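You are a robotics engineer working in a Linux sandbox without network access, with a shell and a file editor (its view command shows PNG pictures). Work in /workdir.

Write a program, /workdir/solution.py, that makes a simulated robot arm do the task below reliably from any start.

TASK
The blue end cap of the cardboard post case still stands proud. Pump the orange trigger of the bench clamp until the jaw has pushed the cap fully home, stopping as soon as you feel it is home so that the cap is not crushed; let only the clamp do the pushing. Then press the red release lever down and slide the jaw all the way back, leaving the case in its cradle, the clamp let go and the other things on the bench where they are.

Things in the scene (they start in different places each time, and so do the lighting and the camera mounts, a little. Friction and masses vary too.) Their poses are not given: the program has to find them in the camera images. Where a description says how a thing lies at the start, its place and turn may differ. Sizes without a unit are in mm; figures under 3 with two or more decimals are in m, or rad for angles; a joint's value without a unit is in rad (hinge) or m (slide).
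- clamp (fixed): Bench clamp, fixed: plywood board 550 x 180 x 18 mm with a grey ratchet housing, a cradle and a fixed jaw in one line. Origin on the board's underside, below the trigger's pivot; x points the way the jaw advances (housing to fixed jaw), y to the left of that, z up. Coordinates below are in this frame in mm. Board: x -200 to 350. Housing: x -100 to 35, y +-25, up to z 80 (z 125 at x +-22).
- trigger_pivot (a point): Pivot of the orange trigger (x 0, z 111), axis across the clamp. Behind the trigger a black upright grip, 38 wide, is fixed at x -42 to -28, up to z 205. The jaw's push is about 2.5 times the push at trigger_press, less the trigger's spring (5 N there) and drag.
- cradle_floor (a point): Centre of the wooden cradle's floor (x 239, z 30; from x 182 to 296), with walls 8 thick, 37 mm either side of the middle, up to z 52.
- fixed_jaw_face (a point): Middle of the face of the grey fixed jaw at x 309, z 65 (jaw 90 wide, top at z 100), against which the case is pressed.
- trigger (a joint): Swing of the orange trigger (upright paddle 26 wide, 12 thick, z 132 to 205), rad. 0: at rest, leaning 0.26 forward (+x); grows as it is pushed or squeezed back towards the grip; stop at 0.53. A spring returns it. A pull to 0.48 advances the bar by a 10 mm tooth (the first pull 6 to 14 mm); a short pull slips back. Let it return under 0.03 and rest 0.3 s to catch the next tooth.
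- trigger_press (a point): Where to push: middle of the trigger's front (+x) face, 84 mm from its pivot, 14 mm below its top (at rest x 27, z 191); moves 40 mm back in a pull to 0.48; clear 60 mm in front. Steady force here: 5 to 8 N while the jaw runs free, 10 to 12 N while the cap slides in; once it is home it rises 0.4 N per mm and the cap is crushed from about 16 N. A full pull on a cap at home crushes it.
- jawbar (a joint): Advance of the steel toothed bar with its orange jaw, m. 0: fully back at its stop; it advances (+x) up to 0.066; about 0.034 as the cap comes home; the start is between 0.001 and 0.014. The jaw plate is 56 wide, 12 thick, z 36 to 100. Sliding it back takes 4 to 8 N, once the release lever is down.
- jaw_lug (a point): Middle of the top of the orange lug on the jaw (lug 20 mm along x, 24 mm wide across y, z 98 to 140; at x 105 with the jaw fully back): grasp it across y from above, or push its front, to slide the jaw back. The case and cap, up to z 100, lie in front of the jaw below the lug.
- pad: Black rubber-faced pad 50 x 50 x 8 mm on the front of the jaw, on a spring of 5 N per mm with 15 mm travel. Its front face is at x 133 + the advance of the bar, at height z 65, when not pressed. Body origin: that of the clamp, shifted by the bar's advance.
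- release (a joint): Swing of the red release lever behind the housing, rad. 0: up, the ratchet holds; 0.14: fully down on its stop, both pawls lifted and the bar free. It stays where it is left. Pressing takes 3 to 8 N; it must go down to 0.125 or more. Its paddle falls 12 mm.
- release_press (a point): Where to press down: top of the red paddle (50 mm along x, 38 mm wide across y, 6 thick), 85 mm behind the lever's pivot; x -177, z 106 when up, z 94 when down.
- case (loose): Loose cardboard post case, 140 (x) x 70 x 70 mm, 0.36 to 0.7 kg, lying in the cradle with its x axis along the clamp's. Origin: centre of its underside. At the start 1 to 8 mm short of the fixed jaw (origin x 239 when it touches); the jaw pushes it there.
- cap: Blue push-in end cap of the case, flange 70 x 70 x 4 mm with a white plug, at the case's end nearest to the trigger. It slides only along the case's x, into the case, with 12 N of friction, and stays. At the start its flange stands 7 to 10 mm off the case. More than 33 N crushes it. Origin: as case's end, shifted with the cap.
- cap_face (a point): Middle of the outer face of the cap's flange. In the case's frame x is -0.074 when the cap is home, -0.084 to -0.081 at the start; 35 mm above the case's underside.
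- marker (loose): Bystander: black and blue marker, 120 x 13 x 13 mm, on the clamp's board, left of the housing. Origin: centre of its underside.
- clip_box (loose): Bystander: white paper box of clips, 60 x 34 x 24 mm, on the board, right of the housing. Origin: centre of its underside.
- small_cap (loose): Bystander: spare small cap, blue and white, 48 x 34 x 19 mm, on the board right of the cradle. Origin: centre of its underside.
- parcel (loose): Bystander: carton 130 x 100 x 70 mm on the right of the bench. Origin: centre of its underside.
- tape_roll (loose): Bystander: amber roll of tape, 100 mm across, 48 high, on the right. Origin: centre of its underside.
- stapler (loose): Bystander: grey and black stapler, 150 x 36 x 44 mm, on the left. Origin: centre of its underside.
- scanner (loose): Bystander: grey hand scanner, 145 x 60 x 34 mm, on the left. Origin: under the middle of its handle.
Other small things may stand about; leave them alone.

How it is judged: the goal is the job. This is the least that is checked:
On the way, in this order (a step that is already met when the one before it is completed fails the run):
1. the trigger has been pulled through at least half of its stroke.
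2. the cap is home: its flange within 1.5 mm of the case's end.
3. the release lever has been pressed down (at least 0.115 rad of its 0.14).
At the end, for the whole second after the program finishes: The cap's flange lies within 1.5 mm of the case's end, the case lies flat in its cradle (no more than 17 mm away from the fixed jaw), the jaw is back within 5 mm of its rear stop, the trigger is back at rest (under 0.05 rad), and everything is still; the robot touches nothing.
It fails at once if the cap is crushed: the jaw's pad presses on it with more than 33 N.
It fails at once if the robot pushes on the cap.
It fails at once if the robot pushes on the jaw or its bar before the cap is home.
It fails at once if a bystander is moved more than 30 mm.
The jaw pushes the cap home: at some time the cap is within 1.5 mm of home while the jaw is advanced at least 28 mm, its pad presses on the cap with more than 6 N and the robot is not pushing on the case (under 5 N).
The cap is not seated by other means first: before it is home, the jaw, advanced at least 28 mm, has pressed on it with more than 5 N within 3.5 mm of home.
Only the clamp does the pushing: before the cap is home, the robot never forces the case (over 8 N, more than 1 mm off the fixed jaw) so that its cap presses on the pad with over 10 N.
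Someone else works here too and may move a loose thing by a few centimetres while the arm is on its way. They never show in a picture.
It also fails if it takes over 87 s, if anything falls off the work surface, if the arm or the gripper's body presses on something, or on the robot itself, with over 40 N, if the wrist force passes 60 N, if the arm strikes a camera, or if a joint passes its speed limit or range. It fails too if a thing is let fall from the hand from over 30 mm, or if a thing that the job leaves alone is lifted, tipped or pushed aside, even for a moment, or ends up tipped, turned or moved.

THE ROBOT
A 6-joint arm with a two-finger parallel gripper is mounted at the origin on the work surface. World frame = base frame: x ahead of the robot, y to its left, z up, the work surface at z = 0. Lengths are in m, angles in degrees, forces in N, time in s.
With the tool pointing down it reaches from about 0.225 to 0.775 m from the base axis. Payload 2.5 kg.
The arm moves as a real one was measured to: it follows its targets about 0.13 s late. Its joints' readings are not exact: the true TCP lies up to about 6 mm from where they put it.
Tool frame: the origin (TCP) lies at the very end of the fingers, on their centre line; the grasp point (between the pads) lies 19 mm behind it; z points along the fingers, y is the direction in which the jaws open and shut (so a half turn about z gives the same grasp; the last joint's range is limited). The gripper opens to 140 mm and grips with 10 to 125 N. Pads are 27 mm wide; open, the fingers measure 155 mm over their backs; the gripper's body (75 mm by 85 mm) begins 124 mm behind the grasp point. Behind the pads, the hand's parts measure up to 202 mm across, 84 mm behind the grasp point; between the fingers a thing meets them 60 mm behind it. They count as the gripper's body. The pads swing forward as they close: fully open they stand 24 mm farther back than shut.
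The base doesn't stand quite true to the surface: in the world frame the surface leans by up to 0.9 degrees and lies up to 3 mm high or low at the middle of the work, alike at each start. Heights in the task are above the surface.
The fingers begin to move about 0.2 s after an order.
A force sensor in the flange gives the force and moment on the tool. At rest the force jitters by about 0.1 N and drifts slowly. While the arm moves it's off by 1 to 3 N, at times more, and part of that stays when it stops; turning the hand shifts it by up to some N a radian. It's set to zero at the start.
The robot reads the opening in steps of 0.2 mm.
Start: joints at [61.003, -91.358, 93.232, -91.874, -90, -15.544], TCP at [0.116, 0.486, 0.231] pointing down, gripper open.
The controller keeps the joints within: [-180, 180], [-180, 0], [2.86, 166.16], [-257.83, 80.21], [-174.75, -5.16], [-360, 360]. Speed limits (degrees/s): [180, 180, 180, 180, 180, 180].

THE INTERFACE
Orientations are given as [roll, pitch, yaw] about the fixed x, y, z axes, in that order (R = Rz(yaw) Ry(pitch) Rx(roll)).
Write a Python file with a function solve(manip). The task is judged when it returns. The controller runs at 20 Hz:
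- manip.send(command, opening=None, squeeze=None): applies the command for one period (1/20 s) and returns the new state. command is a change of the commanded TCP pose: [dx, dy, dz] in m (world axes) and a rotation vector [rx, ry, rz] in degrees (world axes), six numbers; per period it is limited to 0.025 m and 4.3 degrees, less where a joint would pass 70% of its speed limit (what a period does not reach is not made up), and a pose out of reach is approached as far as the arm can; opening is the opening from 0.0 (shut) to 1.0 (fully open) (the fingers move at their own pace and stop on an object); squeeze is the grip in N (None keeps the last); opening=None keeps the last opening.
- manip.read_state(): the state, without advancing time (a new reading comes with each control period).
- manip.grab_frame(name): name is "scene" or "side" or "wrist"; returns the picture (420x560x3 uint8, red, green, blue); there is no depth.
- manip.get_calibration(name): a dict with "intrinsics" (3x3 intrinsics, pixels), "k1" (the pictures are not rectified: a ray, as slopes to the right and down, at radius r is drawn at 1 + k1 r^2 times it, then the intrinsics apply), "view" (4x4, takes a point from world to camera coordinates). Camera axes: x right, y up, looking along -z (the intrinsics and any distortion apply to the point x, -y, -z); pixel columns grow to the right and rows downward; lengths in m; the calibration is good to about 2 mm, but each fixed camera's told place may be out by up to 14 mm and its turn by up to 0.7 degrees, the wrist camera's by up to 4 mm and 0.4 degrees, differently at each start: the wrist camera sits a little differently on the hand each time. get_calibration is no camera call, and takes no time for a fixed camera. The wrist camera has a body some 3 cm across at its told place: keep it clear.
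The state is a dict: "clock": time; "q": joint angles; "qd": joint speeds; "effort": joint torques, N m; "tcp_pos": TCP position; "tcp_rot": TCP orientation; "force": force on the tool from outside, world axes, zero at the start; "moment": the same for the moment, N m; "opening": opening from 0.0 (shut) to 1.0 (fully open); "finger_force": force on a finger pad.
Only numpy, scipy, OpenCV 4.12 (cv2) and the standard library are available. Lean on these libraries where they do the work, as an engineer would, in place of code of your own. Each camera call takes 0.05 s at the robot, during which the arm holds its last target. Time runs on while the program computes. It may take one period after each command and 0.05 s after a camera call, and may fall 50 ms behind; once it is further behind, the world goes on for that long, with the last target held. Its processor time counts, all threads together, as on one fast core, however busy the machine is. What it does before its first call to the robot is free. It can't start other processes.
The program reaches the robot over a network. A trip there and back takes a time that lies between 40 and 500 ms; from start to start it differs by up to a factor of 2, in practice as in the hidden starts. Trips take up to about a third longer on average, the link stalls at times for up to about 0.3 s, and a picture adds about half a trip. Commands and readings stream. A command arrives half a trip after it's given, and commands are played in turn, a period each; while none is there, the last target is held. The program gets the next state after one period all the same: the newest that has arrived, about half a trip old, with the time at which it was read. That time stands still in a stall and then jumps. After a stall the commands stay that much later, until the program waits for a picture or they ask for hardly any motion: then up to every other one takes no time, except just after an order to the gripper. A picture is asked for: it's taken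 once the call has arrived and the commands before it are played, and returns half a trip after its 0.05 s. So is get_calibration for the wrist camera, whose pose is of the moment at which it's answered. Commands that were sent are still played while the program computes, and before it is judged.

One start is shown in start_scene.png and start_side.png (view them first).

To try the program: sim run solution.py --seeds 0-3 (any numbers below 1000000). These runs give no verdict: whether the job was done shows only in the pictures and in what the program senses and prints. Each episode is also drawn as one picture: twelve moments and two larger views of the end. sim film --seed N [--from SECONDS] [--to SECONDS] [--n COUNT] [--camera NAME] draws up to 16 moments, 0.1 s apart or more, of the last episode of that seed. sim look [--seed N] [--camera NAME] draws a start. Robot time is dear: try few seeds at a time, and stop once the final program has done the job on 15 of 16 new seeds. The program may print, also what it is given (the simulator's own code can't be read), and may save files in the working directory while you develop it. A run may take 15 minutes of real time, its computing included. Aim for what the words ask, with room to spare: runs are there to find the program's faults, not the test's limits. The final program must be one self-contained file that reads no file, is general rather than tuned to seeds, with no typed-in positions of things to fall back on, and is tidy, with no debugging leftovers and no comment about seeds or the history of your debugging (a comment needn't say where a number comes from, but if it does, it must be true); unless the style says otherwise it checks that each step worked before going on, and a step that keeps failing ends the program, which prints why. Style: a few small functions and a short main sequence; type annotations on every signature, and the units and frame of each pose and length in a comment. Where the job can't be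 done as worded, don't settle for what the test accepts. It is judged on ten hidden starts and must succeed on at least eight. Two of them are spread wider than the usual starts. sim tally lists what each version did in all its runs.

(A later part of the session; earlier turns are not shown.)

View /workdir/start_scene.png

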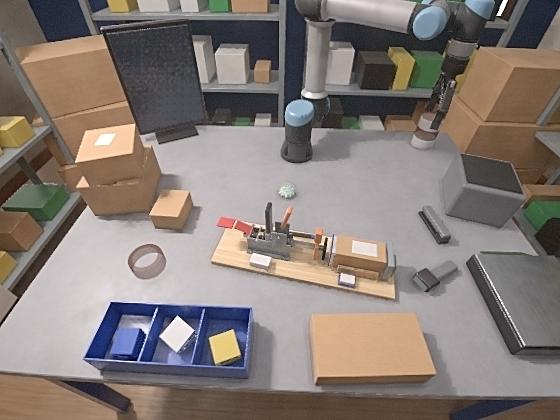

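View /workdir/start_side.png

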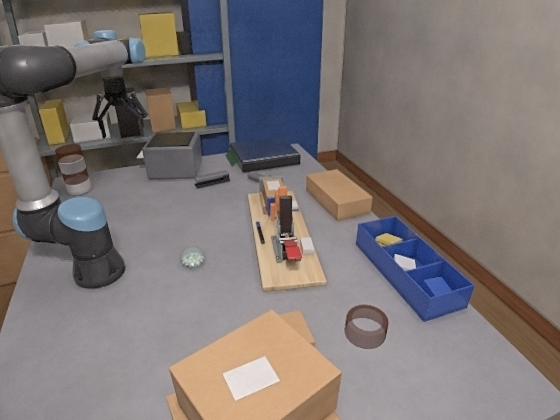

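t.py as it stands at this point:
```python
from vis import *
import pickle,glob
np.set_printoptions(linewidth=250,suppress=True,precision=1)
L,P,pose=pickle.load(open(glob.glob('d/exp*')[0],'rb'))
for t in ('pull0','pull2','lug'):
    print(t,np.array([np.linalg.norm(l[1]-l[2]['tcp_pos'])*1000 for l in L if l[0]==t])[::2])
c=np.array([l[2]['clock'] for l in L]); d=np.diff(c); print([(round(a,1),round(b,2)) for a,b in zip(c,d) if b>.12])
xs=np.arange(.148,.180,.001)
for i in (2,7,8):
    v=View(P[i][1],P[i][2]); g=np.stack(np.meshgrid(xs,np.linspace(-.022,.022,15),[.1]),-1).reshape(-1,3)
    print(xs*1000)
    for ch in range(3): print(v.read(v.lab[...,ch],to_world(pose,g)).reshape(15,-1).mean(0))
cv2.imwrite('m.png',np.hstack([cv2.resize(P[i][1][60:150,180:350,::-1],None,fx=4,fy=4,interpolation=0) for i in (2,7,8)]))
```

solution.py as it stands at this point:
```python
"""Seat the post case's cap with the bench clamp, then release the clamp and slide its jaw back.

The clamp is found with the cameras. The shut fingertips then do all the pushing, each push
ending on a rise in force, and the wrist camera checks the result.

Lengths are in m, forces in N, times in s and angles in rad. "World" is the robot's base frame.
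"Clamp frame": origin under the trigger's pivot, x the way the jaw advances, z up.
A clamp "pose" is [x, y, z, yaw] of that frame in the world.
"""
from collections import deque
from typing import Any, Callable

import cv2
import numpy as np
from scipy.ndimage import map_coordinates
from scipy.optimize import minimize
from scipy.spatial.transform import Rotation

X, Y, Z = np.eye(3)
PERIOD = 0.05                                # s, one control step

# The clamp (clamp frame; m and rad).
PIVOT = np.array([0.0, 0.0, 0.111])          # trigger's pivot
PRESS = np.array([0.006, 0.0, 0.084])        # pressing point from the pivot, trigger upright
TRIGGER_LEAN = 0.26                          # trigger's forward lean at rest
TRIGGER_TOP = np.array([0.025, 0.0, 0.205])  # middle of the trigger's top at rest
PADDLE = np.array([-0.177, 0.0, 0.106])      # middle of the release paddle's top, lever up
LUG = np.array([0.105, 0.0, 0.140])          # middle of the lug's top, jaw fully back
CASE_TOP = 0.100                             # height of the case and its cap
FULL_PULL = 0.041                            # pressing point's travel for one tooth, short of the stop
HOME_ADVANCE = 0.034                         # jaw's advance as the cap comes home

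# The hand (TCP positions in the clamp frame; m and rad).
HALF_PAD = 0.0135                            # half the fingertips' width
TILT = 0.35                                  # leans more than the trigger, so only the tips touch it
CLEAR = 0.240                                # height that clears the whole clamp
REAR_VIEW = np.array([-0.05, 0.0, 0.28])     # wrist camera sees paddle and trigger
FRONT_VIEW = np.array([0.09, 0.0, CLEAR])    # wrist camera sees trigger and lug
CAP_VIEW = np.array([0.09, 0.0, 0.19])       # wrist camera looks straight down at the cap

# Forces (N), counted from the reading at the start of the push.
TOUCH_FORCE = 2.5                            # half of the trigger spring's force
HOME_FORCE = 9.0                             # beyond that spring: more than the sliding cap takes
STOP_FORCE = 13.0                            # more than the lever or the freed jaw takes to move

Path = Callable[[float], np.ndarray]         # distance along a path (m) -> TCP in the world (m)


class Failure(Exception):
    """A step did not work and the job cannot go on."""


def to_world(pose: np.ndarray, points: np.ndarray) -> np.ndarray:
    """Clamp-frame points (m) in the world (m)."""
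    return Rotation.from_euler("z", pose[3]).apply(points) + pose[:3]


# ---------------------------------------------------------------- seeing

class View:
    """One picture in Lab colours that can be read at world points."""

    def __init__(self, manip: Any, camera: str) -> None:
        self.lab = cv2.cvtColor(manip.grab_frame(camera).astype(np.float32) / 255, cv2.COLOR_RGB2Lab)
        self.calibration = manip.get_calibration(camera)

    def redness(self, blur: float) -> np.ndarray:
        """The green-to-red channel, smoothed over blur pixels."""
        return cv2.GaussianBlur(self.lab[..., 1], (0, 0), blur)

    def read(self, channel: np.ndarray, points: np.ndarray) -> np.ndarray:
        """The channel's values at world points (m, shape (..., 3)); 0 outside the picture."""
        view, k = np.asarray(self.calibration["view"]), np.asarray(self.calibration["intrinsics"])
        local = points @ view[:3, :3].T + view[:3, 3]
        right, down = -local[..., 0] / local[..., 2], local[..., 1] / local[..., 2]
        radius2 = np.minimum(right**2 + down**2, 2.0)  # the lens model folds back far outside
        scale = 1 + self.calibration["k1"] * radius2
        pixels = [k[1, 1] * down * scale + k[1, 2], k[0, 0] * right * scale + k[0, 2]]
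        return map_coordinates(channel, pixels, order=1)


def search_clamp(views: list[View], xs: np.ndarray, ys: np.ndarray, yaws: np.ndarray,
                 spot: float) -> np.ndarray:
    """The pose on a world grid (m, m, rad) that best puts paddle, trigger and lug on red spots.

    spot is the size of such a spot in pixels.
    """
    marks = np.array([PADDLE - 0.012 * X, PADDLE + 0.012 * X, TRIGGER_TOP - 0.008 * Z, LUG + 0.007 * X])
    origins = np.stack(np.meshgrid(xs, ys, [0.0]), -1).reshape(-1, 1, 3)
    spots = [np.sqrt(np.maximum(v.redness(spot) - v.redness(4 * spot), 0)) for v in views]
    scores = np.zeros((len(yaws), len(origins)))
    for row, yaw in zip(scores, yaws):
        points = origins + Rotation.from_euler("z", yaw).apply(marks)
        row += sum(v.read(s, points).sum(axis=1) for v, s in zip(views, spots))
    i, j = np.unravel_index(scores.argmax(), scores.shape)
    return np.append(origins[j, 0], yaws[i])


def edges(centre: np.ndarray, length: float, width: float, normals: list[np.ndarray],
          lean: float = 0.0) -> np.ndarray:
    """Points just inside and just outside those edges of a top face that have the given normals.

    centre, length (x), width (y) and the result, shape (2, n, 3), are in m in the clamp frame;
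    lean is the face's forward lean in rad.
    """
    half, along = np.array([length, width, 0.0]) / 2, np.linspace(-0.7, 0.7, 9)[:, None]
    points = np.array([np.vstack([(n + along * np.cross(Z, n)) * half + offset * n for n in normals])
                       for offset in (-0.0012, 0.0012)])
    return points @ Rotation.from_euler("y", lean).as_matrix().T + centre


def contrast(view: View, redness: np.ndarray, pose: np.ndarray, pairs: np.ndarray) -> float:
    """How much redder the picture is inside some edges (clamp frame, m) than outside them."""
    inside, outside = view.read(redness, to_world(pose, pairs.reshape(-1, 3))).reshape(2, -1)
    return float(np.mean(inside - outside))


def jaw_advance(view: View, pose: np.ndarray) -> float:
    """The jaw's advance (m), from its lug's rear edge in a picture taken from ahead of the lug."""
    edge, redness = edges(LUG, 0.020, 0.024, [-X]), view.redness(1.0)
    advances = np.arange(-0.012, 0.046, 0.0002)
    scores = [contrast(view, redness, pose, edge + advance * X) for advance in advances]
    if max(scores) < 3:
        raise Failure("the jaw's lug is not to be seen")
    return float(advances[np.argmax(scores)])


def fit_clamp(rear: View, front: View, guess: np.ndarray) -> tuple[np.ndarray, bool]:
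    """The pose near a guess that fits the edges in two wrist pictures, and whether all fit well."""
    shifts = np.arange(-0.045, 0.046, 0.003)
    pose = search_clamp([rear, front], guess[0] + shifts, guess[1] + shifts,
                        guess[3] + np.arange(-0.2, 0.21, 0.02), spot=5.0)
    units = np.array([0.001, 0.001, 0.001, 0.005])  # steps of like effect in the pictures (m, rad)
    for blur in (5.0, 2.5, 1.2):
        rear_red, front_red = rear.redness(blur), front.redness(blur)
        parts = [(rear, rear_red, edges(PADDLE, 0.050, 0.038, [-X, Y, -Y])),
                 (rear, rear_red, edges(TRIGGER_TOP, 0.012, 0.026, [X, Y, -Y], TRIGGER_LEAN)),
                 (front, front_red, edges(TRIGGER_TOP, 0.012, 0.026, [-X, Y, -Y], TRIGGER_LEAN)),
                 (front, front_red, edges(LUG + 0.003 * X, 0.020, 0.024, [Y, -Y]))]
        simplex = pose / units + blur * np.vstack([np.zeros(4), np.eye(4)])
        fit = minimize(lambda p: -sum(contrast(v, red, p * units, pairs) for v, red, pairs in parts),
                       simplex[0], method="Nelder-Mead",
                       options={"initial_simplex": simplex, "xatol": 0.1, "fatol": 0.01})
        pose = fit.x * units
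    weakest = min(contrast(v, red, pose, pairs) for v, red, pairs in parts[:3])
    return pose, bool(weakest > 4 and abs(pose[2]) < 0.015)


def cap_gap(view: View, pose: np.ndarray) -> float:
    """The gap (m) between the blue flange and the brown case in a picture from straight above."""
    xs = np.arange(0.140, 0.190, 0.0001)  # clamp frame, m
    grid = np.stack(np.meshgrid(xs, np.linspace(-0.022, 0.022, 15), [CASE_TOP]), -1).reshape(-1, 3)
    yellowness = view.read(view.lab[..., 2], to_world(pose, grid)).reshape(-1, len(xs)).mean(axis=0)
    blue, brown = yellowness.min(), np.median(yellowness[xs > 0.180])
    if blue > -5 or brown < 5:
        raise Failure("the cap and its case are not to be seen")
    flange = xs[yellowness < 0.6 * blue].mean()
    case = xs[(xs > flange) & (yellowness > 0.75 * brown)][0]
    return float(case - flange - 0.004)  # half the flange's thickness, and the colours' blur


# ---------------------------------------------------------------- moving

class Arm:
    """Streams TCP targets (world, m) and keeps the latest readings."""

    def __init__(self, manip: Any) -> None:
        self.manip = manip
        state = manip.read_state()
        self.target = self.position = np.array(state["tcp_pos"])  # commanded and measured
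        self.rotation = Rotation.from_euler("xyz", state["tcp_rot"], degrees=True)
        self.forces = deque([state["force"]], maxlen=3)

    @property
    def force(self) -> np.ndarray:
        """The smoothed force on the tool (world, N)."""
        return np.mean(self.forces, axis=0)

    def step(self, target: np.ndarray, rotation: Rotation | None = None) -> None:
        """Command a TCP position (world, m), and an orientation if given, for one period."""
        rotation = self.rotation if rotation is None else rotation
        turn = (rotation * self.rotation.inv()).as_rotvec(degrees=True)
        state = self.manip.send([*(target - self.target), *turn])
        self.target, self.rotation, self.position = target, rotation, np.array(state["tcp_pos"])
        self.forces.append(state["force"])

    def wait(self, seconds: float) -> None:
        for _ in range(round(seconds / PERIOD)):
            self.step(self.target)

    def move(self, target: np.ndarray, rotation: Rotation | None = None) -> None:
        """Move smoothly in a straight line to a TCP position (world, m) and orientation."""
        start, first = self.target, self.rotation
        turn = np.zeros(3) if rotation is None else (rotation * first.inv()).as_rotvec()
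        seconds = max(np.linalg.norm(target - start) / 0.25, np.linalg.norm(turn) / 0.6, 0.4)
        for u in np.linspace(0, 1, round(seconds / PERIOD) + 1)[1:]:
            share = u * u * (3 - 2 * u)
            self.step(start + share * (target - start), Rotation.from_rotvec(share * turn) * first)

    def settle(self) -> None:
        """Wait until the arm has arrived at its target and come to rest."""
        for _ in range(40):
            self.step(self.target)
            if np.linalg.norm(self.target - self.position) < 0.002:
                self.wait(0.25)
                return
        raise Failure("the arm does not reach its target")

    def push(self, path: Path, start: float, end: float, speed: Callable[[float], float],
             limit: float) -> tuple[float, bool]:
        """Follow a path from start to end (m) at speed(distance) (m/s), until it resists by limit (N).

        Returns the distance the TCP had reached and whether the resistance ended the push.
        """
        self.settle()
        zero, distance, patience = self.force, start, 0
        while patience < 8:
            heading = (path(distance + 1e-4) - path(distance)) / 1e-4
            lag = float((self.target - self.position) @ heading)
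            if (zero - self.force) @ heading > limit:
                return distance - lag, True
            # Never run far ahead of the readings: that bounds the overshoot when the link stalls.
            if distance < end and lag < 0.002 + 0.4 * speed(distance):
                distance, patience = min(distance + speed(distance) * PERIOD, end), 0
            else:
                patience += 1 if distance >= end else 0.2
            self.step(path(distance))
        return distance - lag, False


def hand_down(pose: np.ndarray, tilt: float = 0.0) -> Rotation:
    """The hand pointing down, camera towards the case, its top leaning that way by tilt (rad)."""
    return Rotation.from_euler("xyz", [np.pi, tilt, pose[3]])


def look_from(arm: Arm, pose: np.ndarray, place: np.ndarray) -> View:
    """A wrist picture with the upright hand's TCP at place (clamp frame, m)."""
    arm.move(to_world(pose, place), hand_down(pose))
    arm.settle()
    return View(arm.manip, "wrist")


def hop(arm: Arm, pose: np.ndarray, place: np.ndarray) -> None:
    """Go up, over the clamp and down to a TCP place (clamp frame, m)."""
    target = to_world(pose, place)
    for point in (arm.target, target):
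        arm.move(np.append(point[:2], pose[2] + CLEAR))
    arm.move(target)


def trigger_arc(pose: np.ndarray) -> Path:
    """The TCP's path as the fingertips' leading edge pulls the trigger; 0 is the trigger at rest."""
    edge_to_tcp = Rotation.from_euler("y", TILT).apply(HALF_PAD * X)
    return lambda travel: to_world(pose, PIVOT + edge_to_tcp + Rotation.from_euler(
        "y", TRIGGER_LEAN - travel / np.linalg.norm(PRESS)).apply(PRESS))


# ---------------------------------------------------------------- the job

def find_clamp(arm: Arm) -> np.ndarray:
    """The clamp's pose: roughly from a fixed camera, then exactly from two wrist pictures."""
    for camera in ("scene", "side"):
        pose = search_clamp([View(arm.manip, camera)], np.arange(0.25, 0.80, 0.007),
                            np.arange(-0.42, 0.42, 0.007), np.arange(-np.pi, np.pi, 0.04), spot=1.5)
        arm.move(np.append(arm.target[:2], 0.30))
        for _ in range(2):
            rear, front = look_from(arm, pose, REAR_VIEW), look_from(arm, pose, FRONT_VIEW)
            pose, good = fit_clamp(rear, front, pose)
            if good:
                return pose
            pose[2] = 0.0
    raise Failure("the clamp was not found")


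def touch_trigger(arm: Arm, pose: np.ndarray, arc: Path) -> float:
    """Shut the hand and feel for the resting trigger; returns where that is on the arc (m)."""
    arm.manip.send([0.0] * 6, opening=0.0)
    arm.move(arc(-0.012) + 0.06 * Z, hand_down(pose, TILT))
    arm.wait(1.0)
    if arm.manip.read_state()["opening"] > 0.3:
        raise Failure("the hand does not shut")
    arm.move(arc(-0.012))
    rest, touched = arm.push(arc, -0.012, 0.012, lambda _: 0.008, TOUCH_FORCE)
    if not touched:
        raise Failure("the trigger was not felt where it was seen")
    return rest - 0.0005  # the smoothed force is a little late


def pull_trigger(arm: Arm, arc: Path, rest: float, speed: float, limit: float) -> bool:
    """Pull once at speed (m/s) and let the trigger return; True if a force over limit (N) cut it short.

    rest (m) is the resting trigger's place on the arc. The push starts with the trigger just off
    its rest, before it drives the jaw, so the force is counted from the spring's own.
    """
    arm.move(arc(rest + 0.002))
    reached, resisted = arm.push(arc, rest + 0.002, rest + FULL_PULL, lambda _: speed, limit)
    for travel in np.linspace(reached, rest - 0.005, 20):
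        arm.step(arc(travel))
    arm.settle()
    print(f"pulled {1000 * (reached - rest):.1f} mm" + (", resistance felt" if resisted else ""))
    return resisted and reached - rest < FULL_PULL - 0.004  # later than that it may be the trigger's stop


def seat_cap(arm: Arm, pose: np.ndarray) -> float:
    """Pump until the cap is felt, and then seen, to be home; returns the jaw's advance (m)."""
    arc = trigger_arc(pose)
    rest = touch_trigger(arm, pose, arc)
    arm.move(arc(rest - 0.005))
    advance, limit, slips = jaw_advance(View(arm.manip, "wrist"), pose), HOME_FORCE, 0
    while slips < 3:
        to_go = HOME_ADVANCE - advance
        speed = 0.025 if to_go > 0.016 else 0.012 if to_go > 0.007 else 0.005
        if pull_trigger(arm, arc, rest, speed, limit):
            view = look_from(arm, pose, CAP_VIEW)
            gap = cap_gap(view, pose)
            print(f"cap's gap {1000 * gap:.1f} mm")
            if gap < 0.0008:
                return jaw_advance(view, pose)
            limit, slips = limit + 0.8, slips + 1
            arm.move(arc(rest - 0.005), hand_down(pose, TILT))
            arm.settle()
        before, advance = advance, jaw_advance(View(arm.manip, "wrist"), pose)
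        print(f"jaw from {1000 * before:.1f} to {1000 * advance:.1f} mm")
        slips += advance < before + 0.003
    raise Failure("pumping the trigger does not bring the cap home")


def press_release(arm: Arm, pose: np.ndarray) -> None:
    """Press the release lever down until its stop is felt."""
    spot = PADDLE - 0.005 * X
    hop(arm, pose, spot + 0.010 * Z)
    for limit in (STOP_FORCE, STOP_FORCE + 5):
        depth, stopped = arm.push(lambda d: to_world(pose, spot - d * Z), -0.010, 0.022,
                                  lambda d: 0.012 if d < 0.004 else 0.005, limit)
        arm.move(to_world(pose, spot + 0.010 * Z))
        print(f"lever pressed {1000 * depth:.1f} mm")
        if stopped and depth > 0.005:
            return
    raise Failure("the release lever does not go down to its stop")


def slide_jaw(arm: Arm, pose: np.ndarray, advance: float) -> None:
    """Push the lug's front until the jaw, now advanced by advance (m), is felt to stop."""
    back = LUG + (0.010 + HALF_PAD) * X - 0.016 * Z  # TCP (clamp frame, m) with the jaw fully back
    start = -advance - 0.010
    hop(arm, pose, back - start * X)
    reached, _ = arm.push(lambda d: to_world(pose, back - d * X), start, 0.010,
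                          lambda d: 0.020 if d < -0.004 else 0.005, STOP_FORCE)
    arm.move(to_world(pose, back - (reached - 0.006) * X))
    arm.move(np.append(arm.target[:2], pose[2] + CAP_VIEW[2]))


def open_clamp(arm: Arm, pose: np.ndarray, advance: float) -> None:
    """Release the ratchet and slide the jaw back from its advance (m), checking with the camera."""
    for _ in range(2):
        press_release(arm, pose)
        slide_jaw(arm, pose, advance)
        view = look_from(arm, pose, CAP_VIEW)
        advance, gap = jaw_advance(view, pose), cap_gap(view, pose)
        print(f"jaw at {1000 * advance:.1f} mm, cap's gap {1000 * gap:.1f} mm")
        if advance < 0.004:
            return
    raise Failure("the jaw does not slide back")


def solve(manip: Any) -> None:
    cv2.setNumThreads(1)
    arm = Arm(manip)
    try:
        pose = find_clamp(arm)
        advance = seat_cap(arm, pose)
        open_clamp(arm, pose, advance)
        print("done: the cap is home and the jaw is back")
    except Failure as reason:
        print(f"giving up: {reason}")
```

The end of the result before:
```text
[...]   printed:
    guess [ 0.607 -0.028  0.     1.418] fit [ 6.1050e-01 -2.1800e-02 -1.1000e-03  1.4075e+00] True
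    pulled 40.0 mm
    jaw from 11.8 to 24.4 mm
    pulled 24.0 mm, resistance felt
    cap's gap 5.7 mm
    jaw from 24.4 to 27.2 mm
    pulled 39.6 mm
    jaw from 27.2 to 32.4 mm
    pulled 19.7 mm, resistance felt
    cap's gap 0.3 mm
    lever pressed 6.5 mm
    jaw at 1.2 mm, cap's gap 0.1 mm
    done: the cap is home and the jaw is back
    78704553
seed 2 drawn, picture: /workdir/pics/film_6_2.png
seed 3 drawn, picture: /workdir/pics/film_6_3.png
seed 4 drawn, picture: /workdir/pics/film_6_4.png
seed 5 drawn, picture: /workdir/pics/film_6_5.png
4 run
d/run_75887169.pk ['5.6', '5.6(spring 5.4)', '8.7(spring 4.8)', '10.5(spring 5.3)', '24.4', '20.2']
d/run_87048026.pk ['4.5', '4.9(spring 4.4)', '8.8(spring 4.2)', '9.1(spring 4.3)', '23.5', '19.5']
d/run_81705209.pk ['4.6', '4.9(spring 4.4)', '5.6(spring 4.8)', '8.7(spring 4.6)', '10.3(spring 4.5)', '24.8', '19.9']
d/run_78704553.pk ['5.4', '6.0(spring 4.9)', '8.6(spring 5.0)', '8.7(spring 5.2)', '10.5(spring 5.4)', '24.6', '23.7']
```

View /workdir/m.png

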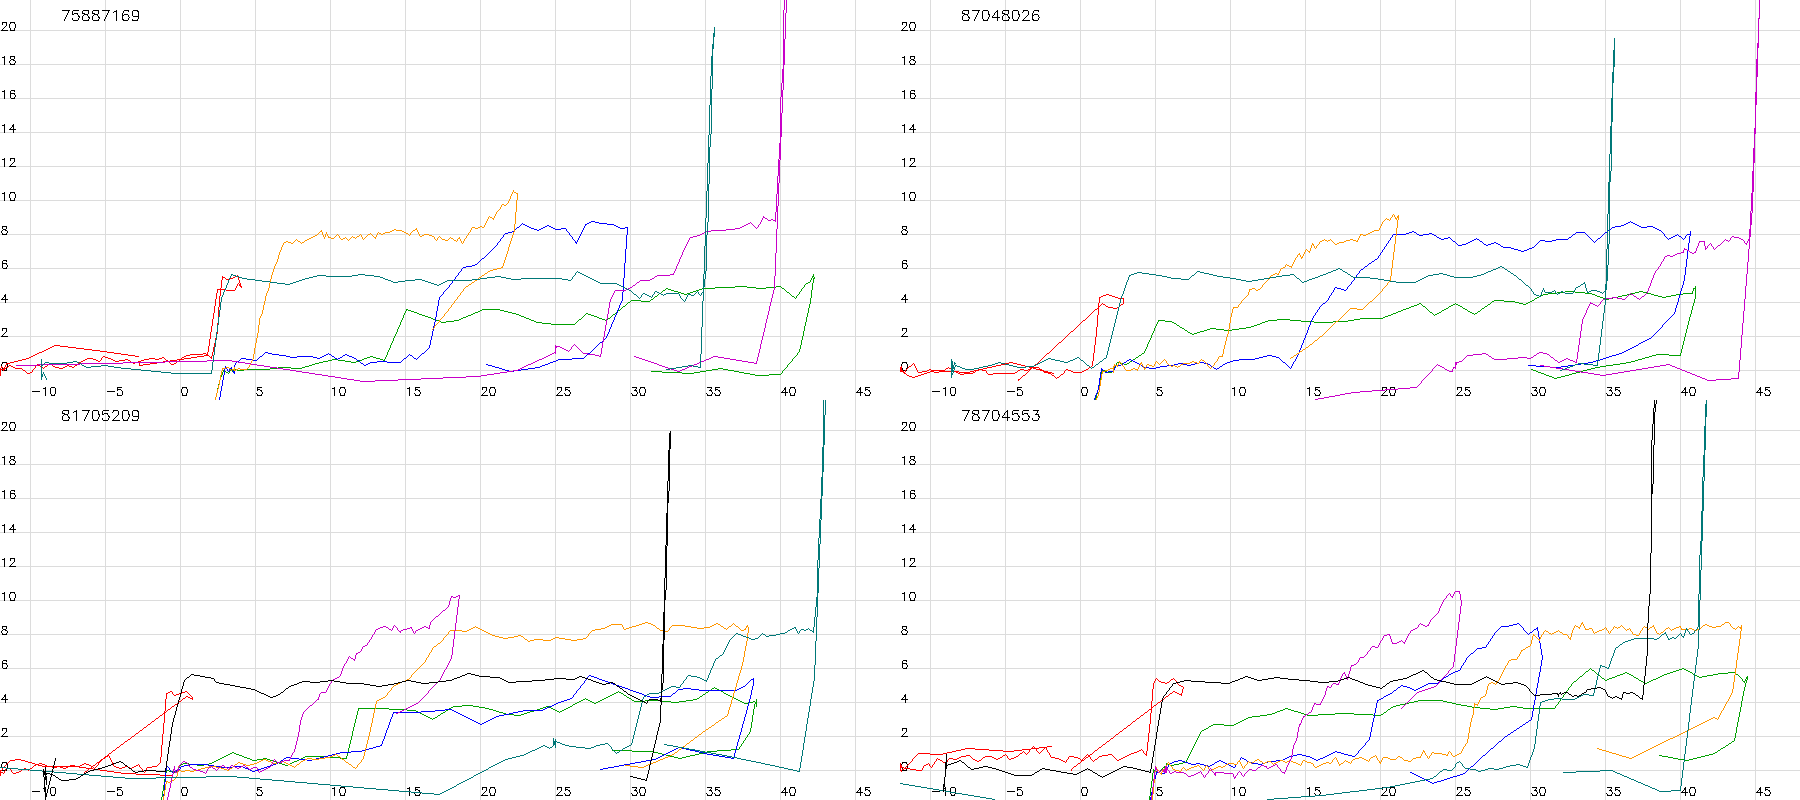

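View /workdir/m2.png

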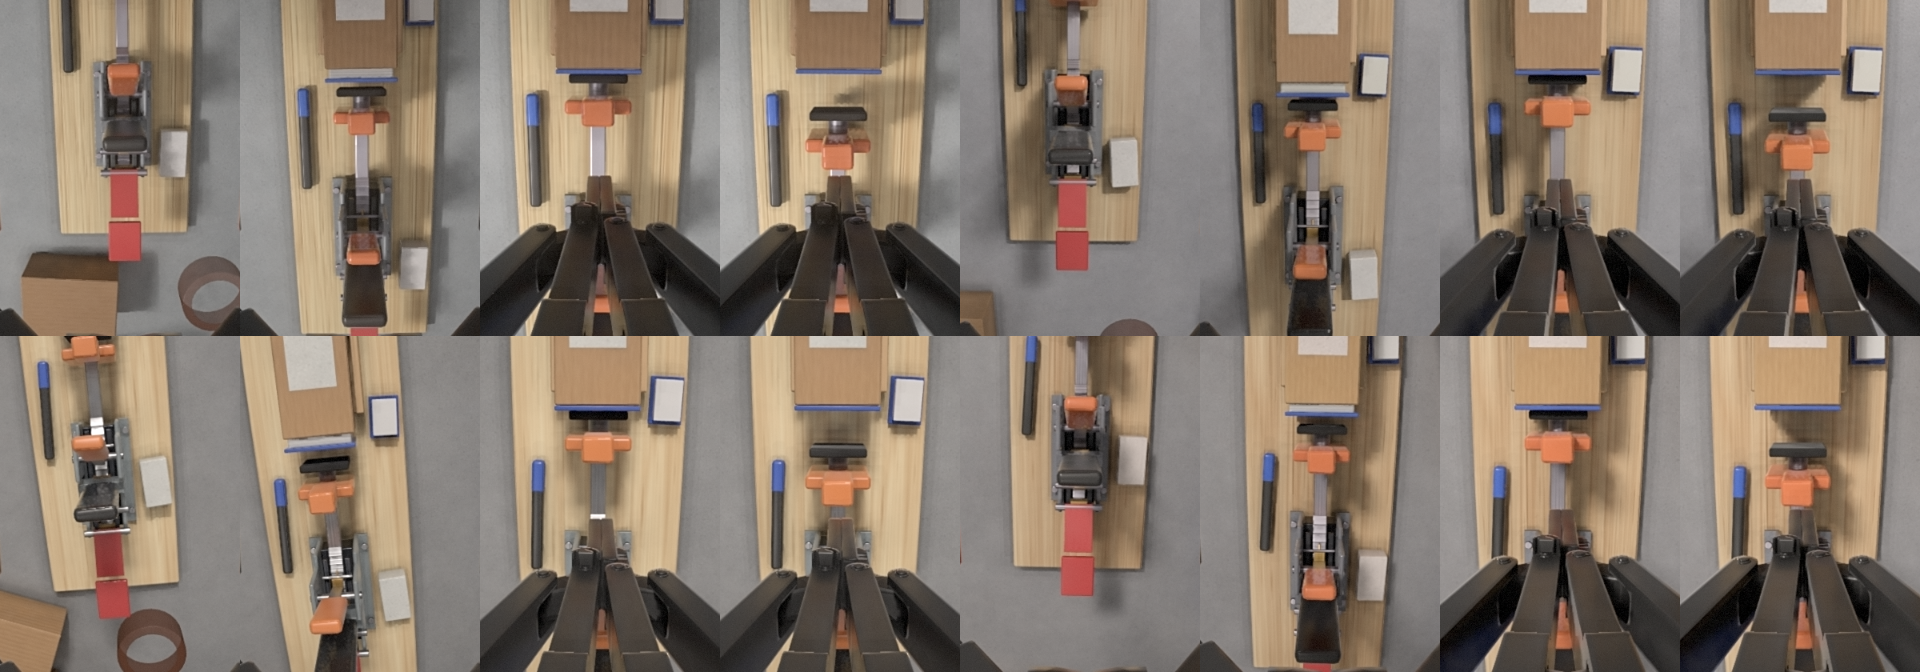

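```bash
cd /workdir; python3 - <<'E'
s=open('solution.py').read()
def rep(a,b):
    global s
    assert s.count(a)==1,a
    s=s.replace(a,b)
def between(a,b,new):
    global s
    i=s.index(a); j=s.index(b,i); s=s[:i]+new+s[j:]
rep("TRIGGER_TOP = np.array([0.025, 0.0, 0.205])  # middle of the trigger's top at rest","TRIGGER_TOP = np.array([0.0245, 0.0, 0.202])  # its top at rest, just under the rounded edges")
rep("TRIGGER_TOP - 0.008 * Z","TRIGGER_TOP - 0.005 * Z")
rep("from typing import Any, Callable","from typing import Any, Callable, NamedTuple")
rep("HOME_FORCE = 9.0                             # beyond that spring: more than the sliding cap takes\n",
"HOME_RISE = 1.7                              # rise over the sliding cap's force that means it is home\nHOME_FORCE = (13.0, 15.5)                    # bounds on that sum: above sliding, below crushing\n")
rep('''def to_world(''','''class Push(NamedTuple):
    """How a push along a path ended."""
    reached: float  # m along the path
    resisted: bool  # the force limit ended it
    level: float    # N, the typical force over its last moments


def to_world(''')
between("    def push(","def hand_down",'''    def push(self, path: Path, start: float, end: float, speed: Callable[[float], float],
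             limit: float) -> Push:
        """Follow a path from start to end (m) at speed(distance) (m/s), until it resists by limit (N)."""
        self.settle()
        zero, distance, held, felt = self.force, start, 0, []
        while True:
            heading = (path(distance + 1e-4) - path(distance)) / 1e-4
            lag = float((self.target - self.position) @ heading)
            felt.append(float((zero - self.force) @ heading))
            if felt[-1] > limit or held > (8 if distance >= end else 40):
                return Push(distance - lag, felt[-1] > limit, float(np.median(felt[-30:])))
            # Never run far ahead of the readings: that bounds the overshoot when the link stalls.
            if distance < end and lag < 0.002 + 0.4 * speed(distance):
                distance, held = min(distance + speed(distance) * PERIOD, end), 0
            else:
                held += 1
            self.step(path(distance))


''')
between("    rest, touched =","def solve(",'''    touch = arm.push(arc, -0.012, 0.012, lambda _: 0.008, TOUCH_FORCE)
    if not touch.resisted:
        raise Failure("the trigger was not felt where it was seen")
    return touch.reached - 0.0005  # the smoothed force is a little late


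def pull_trigger(arm: Arm, arc: Path, rest: float, speed: float, limit: float) -> Push:
    """Pull the trigger from rest (m on the arc) at speed (m/s), up to limit (N), and let it return."""
    pull = arm.push(arc, rest - STAND_OFF, rest + FULL_PULL, lambda _: speed, limit)
    for travel in np.linspace(pull.reached, rest - STAND_OFF, 20):
        arm.step(arc(travel))
    arm.settle()
    print(f"pulled {1000 * (pull.reached - rest):.1f} mm at {pull.level:.1f} N"
          + (f", stopped by {limit:.1f} N" if pull.resisted else ""))
    return pull


def seat_cap(arm: Arm, pose: np.ndarray) -> float:
    """Pump until the cap is felt, and then seen, to be home; returns the jaw's advance (m)."""
    arc = trigger_arc(pose)
    rest = touch_trigger(arm, pose, arc)
    arm.move(arc(rest - STAND_OFF))
    arm.settle()
    advance, sliding, setbacks = jaw_advance(View(arm.manip, "wrist"), pose), 0.0, 0
    while setbacks < 3:
        to_go = HOME_ADVANCE - advance
        if to_go > 0.007:  # this pull ends before it can squeeze the cap
            speed, limit = 0.025 if to_go > 0.016 else 0.012, HOME_FORCE[1]
        else:
            speed, limit = 0.005, float(np.clip(sliding + HOME_RISE, *HOME_FORCE))
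        pull = pull_trigger(arm, arc, rest, speed, limit)
        if pull.resisted and pull.reached - rest < FULL_PULL - 0.004:  # later, it is the trigger's stop
            view = look_from(arm, pose, CAP_VIEW)
            gap = cap_gap(view, pose)
            print(f"cap's gap {1000 * gap:.1f} mm")
            if gap < 0.0008:
                return jaw_advance(view, pose)
            arm.move(arc(rest - STAND_OFF), hand_down(pose, TILT))
            arm.settle()
        before, advance = advance, jaw_advance(View(arm.manip, "wrist"), pose)
        print(f"jaw from {1000 * before:.1f} to {1000 * advance:.1f} mm")
        sliding = max(sliding, pull.level)
        setbacks += advance < before + 0.003
    raise Failure("pumping the trigger does not bring the cap home")


def press_release(arm: Arm, pose: np.ndarray) -> None:
    """Press the release lever down until its stop is felt."""
    spot, above = PADDLE - 0.005 * X, 0.014  # clamp frame, m
    hop(arm, pose, spot + above * Z)
    for limit in (STOP_FORCE, STOP_FORCE + 5):
        press = arm.push(lambda d: to_world(pose, spot - d * Z), -above, 0.022,
                         lambda d: 0.015 if d < 0.003 else 0.005, limit)
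        arm.move(to_world(pose, spot + above * Z))
        print(f"lever pressed {1000 * press.reached:.1f} mm")
        if press.resisted and press.reached > 0.004:
            return
    raise Failure("the release lever does not go down to its stop")


def slide_jaw(arm: Arm, pose: np.ndarray, advance: float) -> None:
    """Push the lug's front until the jaw, now advanced by advance (m), is felt to stop."""
    back = LUG + (0.010 + HALF_PAD) * X - 0.016 * Z  # TCP (clamp frame, m) with the jaw fully back
    start = -advance - 0.012
    hop(arm, pose, back - start * X)
    slide = arm.push(lambda d: to_world(pose, back - d * X), start, 0.010,
                     lambda d: 0.020 if d < -0.005 else 0.005, STOP_FORCE)
    arm.move(to_world(pose, back - (slide.reached - 0.006) * X))
    arm.move(np.append(arm.target[:2], pose[2] + CAP_VIEW[2]))


def open_clamp(arm: Arm, pose: np.ndarray, advance: float) -> None:
    """Release the ratchet and slide the jaw back from its advance (m), checking with the camera."""
    for _ in range(2):
        press_release(arm, pose)
        slide_jaw(arm, pose, advance)
        view = look_from(arm, pose, CAP_VIEW)
        advance, gap = jaw_advance(view, pose), cap_gap(view, pose)
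        print(f"jaw at {1000 * advance:.1f} mm, cap's gap {1000 * gap:.1f} mm")
        if advance < 0.004:
            return
    raise Failure("the jaw does not slide back")


''')
rep("CLEAR = 0.240 ","STAND_OFF = 0.004                            # from the resting trigger between pulls\nCLEAR = 0.240 ")
open('solution.py','w').write(s)
E
cat > extra.txt <<'E'
_pt=pull_trigger
def pull_trigger(arm,arc,rest,speed,limit):
    r=_pt(arm,arc,rest,speed,limit)
    if speed==0.012:
        v=look_from(arm,_D['pose'],CAP_VIEW); _D['mid']=_D['pics'][-1]; print('MID gap',cap_gap(v,_D['pose']))
        arm.move(arc(rest - STAND_OFF), hand_down(_D['pose'], TILT)); arm.settle()
    return r
E
mkdir d/old; mv d/run* d/old; cat solution.py wrap.txt extra.txt > dev.py; sim run dev.py --seeds 6-9; python3 plot.py $(ls -tr d/run*)
```

View /workdir/m.png

```text
seed 6: ran (55.37 s, 0.52 s of it while the program computed)
  peaks (forces smoothed over 0.04 s; joint_speed as a share of its limit): {'wrist_N': 26.26, 'joint_speed': 0.33}
  printed:
    guess [ 0.621 -0.028  0.     1.698] fit [ 0.6227 -0.0304  0.0065  1.6925] True
    pulled 40.0 mm at 7.3 N
    jaw from 7.4 to 16.2 mm
    pulled 39.9 mm at 7.6 N
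    jaw from 16.2 to 25.8 mm
    pulled 39.6 mm at 11.5 N
    MID gap 0.0015999999999993832
    jaw from 25.8 to 33.6 mm
    pulled 20.9 mm at 11.7 N, stopped by 13.2 N
    cap's gap 0.2 mm
    lever pressed 14.0 mm
    jaw at 1.8 mm, cap's gap -0.2 mm
    done: the cap is home and the jaw is back
    78750598
seed 7: ran (55.95 s, 0.53 s of it while the program computed)
  peaks (forces smoothed over 0.04 s; joint_speed as a share of its limit): {'wrist_N': 29.11, 'joint_speed': 0.33}
  printed:
    guess [ 0.607 -0.112  0.     1.578] fit [ 0.6166 -0.1178  0.0037  1.5754] True
    pulled 40.0 mm at 7.7 N
    jaw from 5.0 to 15.6 mm
    pulled 39.9 mm at 7.9 N
    jaw from 15.6 to 25.2 mm
    pulled 39.5 mm at 12.2 N
    MID gap 0.0013499999999994107
    jaw from 25.2 to 33.2 mm
    pulled 21.3 mm at 11.7 N, stopped by 13.9 N
    cap's gap 0.3 mm
    lever pressed 11.9 mm
    jaw at 1.8 mm, cap's gap -0.0 mm
    done: the cap is home and the jaw is back
    79585651
seed 8: ran (54.32 s, 0.61 s of it while the program computed)
  peaks (forces smoothed over 0.04 s; joint_speed as a share of its limit): {'wrist_N': 26.63, 'joint_speed': 0.33}
  printed:
    guess [ 0.593 -0.105  0.     1.538] fit [ 0.5725 -0.1347  0.04    1.5426] False
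    guess [ 0.572 -0.135  0.     1.543] fit [ 0.56   -0.1721  0.0032  1.6017] True
    pulled 40.1 mm at 7.9 N
    jaw from 12.0 to 25.0 mm
    pulled 39.6 mm at 12.4 N
    MID gap 0.0009999999999994492
    jaw from 25.0 to 32.6 mm
    pulled 22.1 mm at 11.4 N, stopped by 14.1 N
    cap's gap 0.2 mm
    lever pressed 12.0 mm
    jaw at 1.4 mm, cap's gap -0.3 mm
    done: the cap is home and the jaw is back
    85896463
seed 9: ran (56.07 s, 0.51 s of it while the program computed)
  peaks (forces smoothed over 0.04 s; joint_speed as a share of its limit): {'wrist_N': 22.12, 'joint_speed': 0.35}
  printed:
    guess [ 0.593 -0.056  0.     1.738] fit [ 0.6027 -0.0577  0.0045  1.7353] True
    pulled 40.3 mm at 8.1 N
    jaw from 3.8 to 15.2 mm
    pulled 40.2 mm at 8.3 N
    jaw from 15.2 to 24.6 mm
    pulled 39.9 mm at 12.8 N
    MID gap 0.0007499999999994768
    jaw from 24.6 to 32.6 mm
    pulled 21.7 mm at 12.1 N, stopped by 14.5 N
    cap's gap -0.1 mm
    lever pressed 12.0 mm
    jaw at 1.2 mm, cap's gap -0.0 mm
    done: the cap is home and the jaw is back
    89660145
seed 6 drawn, picture: /workdir/pics/film_10_6.png
seed 7 drawn, picture: /workdir/pics/film_10_7.png
seed 8 drawn, picture: /workdir/pics/film_10_8.png
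seed 9 drawn, picture: /workdir/pics/film_10_9.png
4 run
Traceback (most recent call last):
  File "/workdir/plot.py", line 5, in <module>
    D=pickle.load(open(fn,'rb')); L=D['log']
ModuleNotFoundError: No module named 'program'
```

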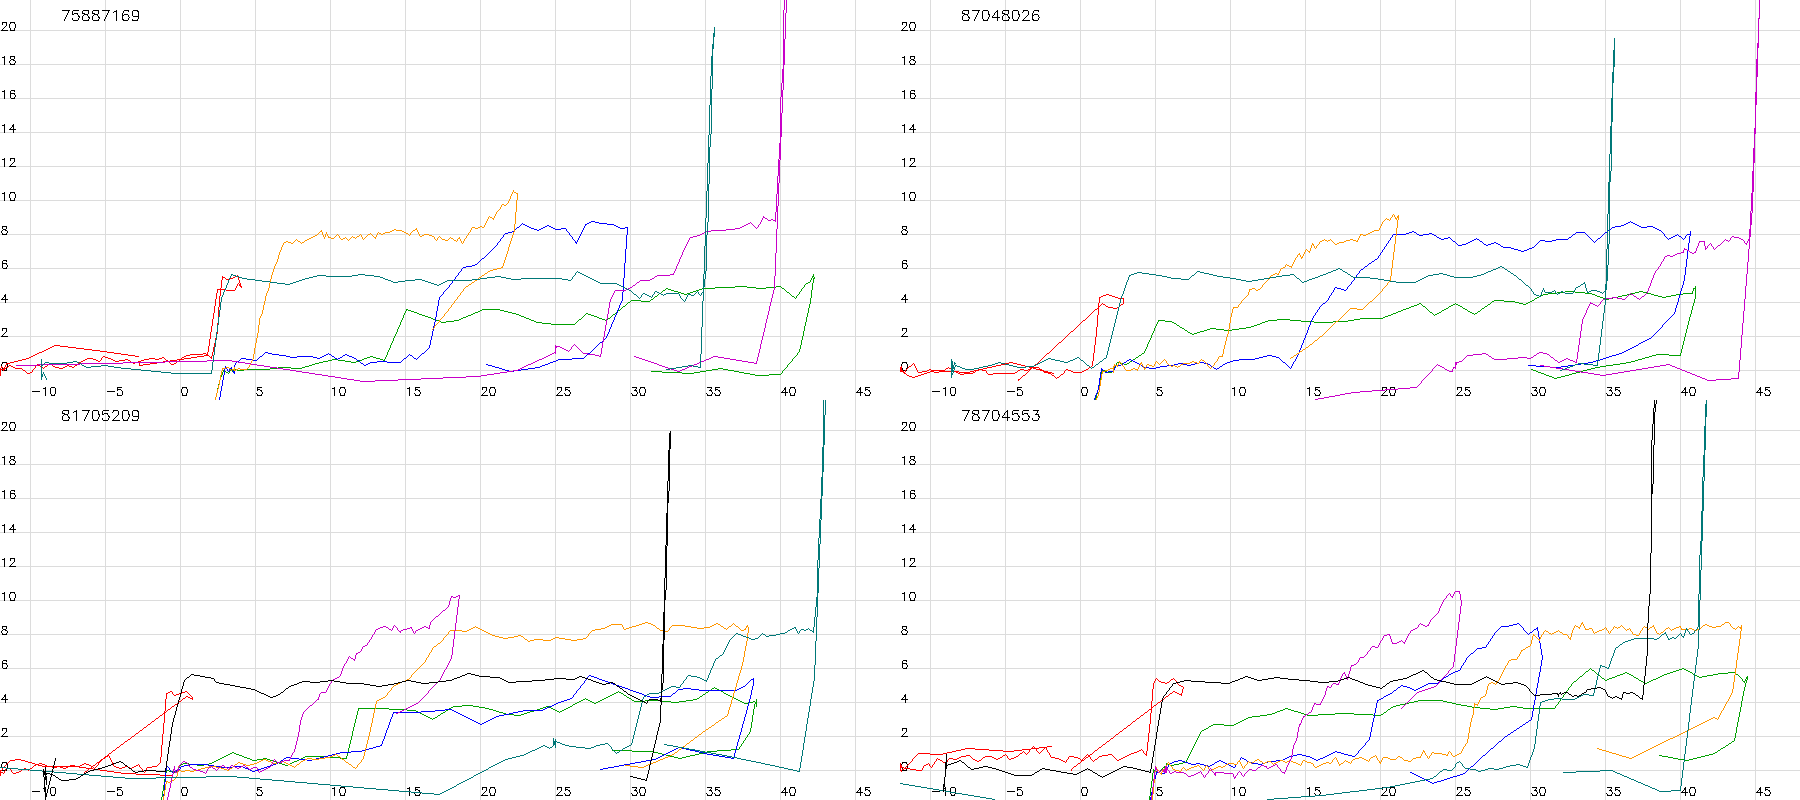

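```bash
cd /workdir; sed -i '1a import solution; sys.modules["program"]=solution' plot.py; python3 plot.py $(ls -tr d/run*)
cat > t.py <<'E'
import pickle,sys,glob,solution; sys.modules['program']=solution
from solution import *
class M:
    def __init__(s,p): s.p=p
    def grab_frame(s,n): return s.p[0]
    def get_calibration(s,n): return s.p[1]
a=[];b=[]
for f in ['78750598','79585651','85896463','89660145']:
    D=pickle.load(open(f'd/run_{f}.pk','rb'))
    a.append(np.hstack([cv2.resize(p[0][70:115,215:340,::-1],None,fx=4,fy=4,interpolation=0) for p in (D['mid'],D['pics'][-2])]))
D=pickle.load(open(f'd/run_85896463.pk','rb')); v=View(M(D['pics'][0]),'')
sp=np.sqrt(np.maximum(v.redness(1.5)-v.redness(6),0))
r=np.vstack([D['pics'][0][0][150:300,150:430,::-1],np.dstack([np.uint8(sp*45)]*3)[150:300,150:430]])
cv2.imwrite('m2.png',np.hstack([np.vstack(a),cv2.resize(r,(672,720))]))
E
python3 t.py
```

View /workdir/m.png

View /workdir/m2.png

```text
d/run_85896463.pk ['5.1', '8.9', '12.6', '14.9', '26.7', '21.4']
d/run_79585651.pk ['4.5', '8.3', '9.7', '12.7', '14.5', '28.2', '18.9']
d/run_89660145.pk ['4.6', '8.5', '9.6', '13.3', '15.4', '22.2', '19.6']
d/run_78750598.pk ['4.3', '8.1', '9.0', '12.1', '14.2', '25.5', '18.3']
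```

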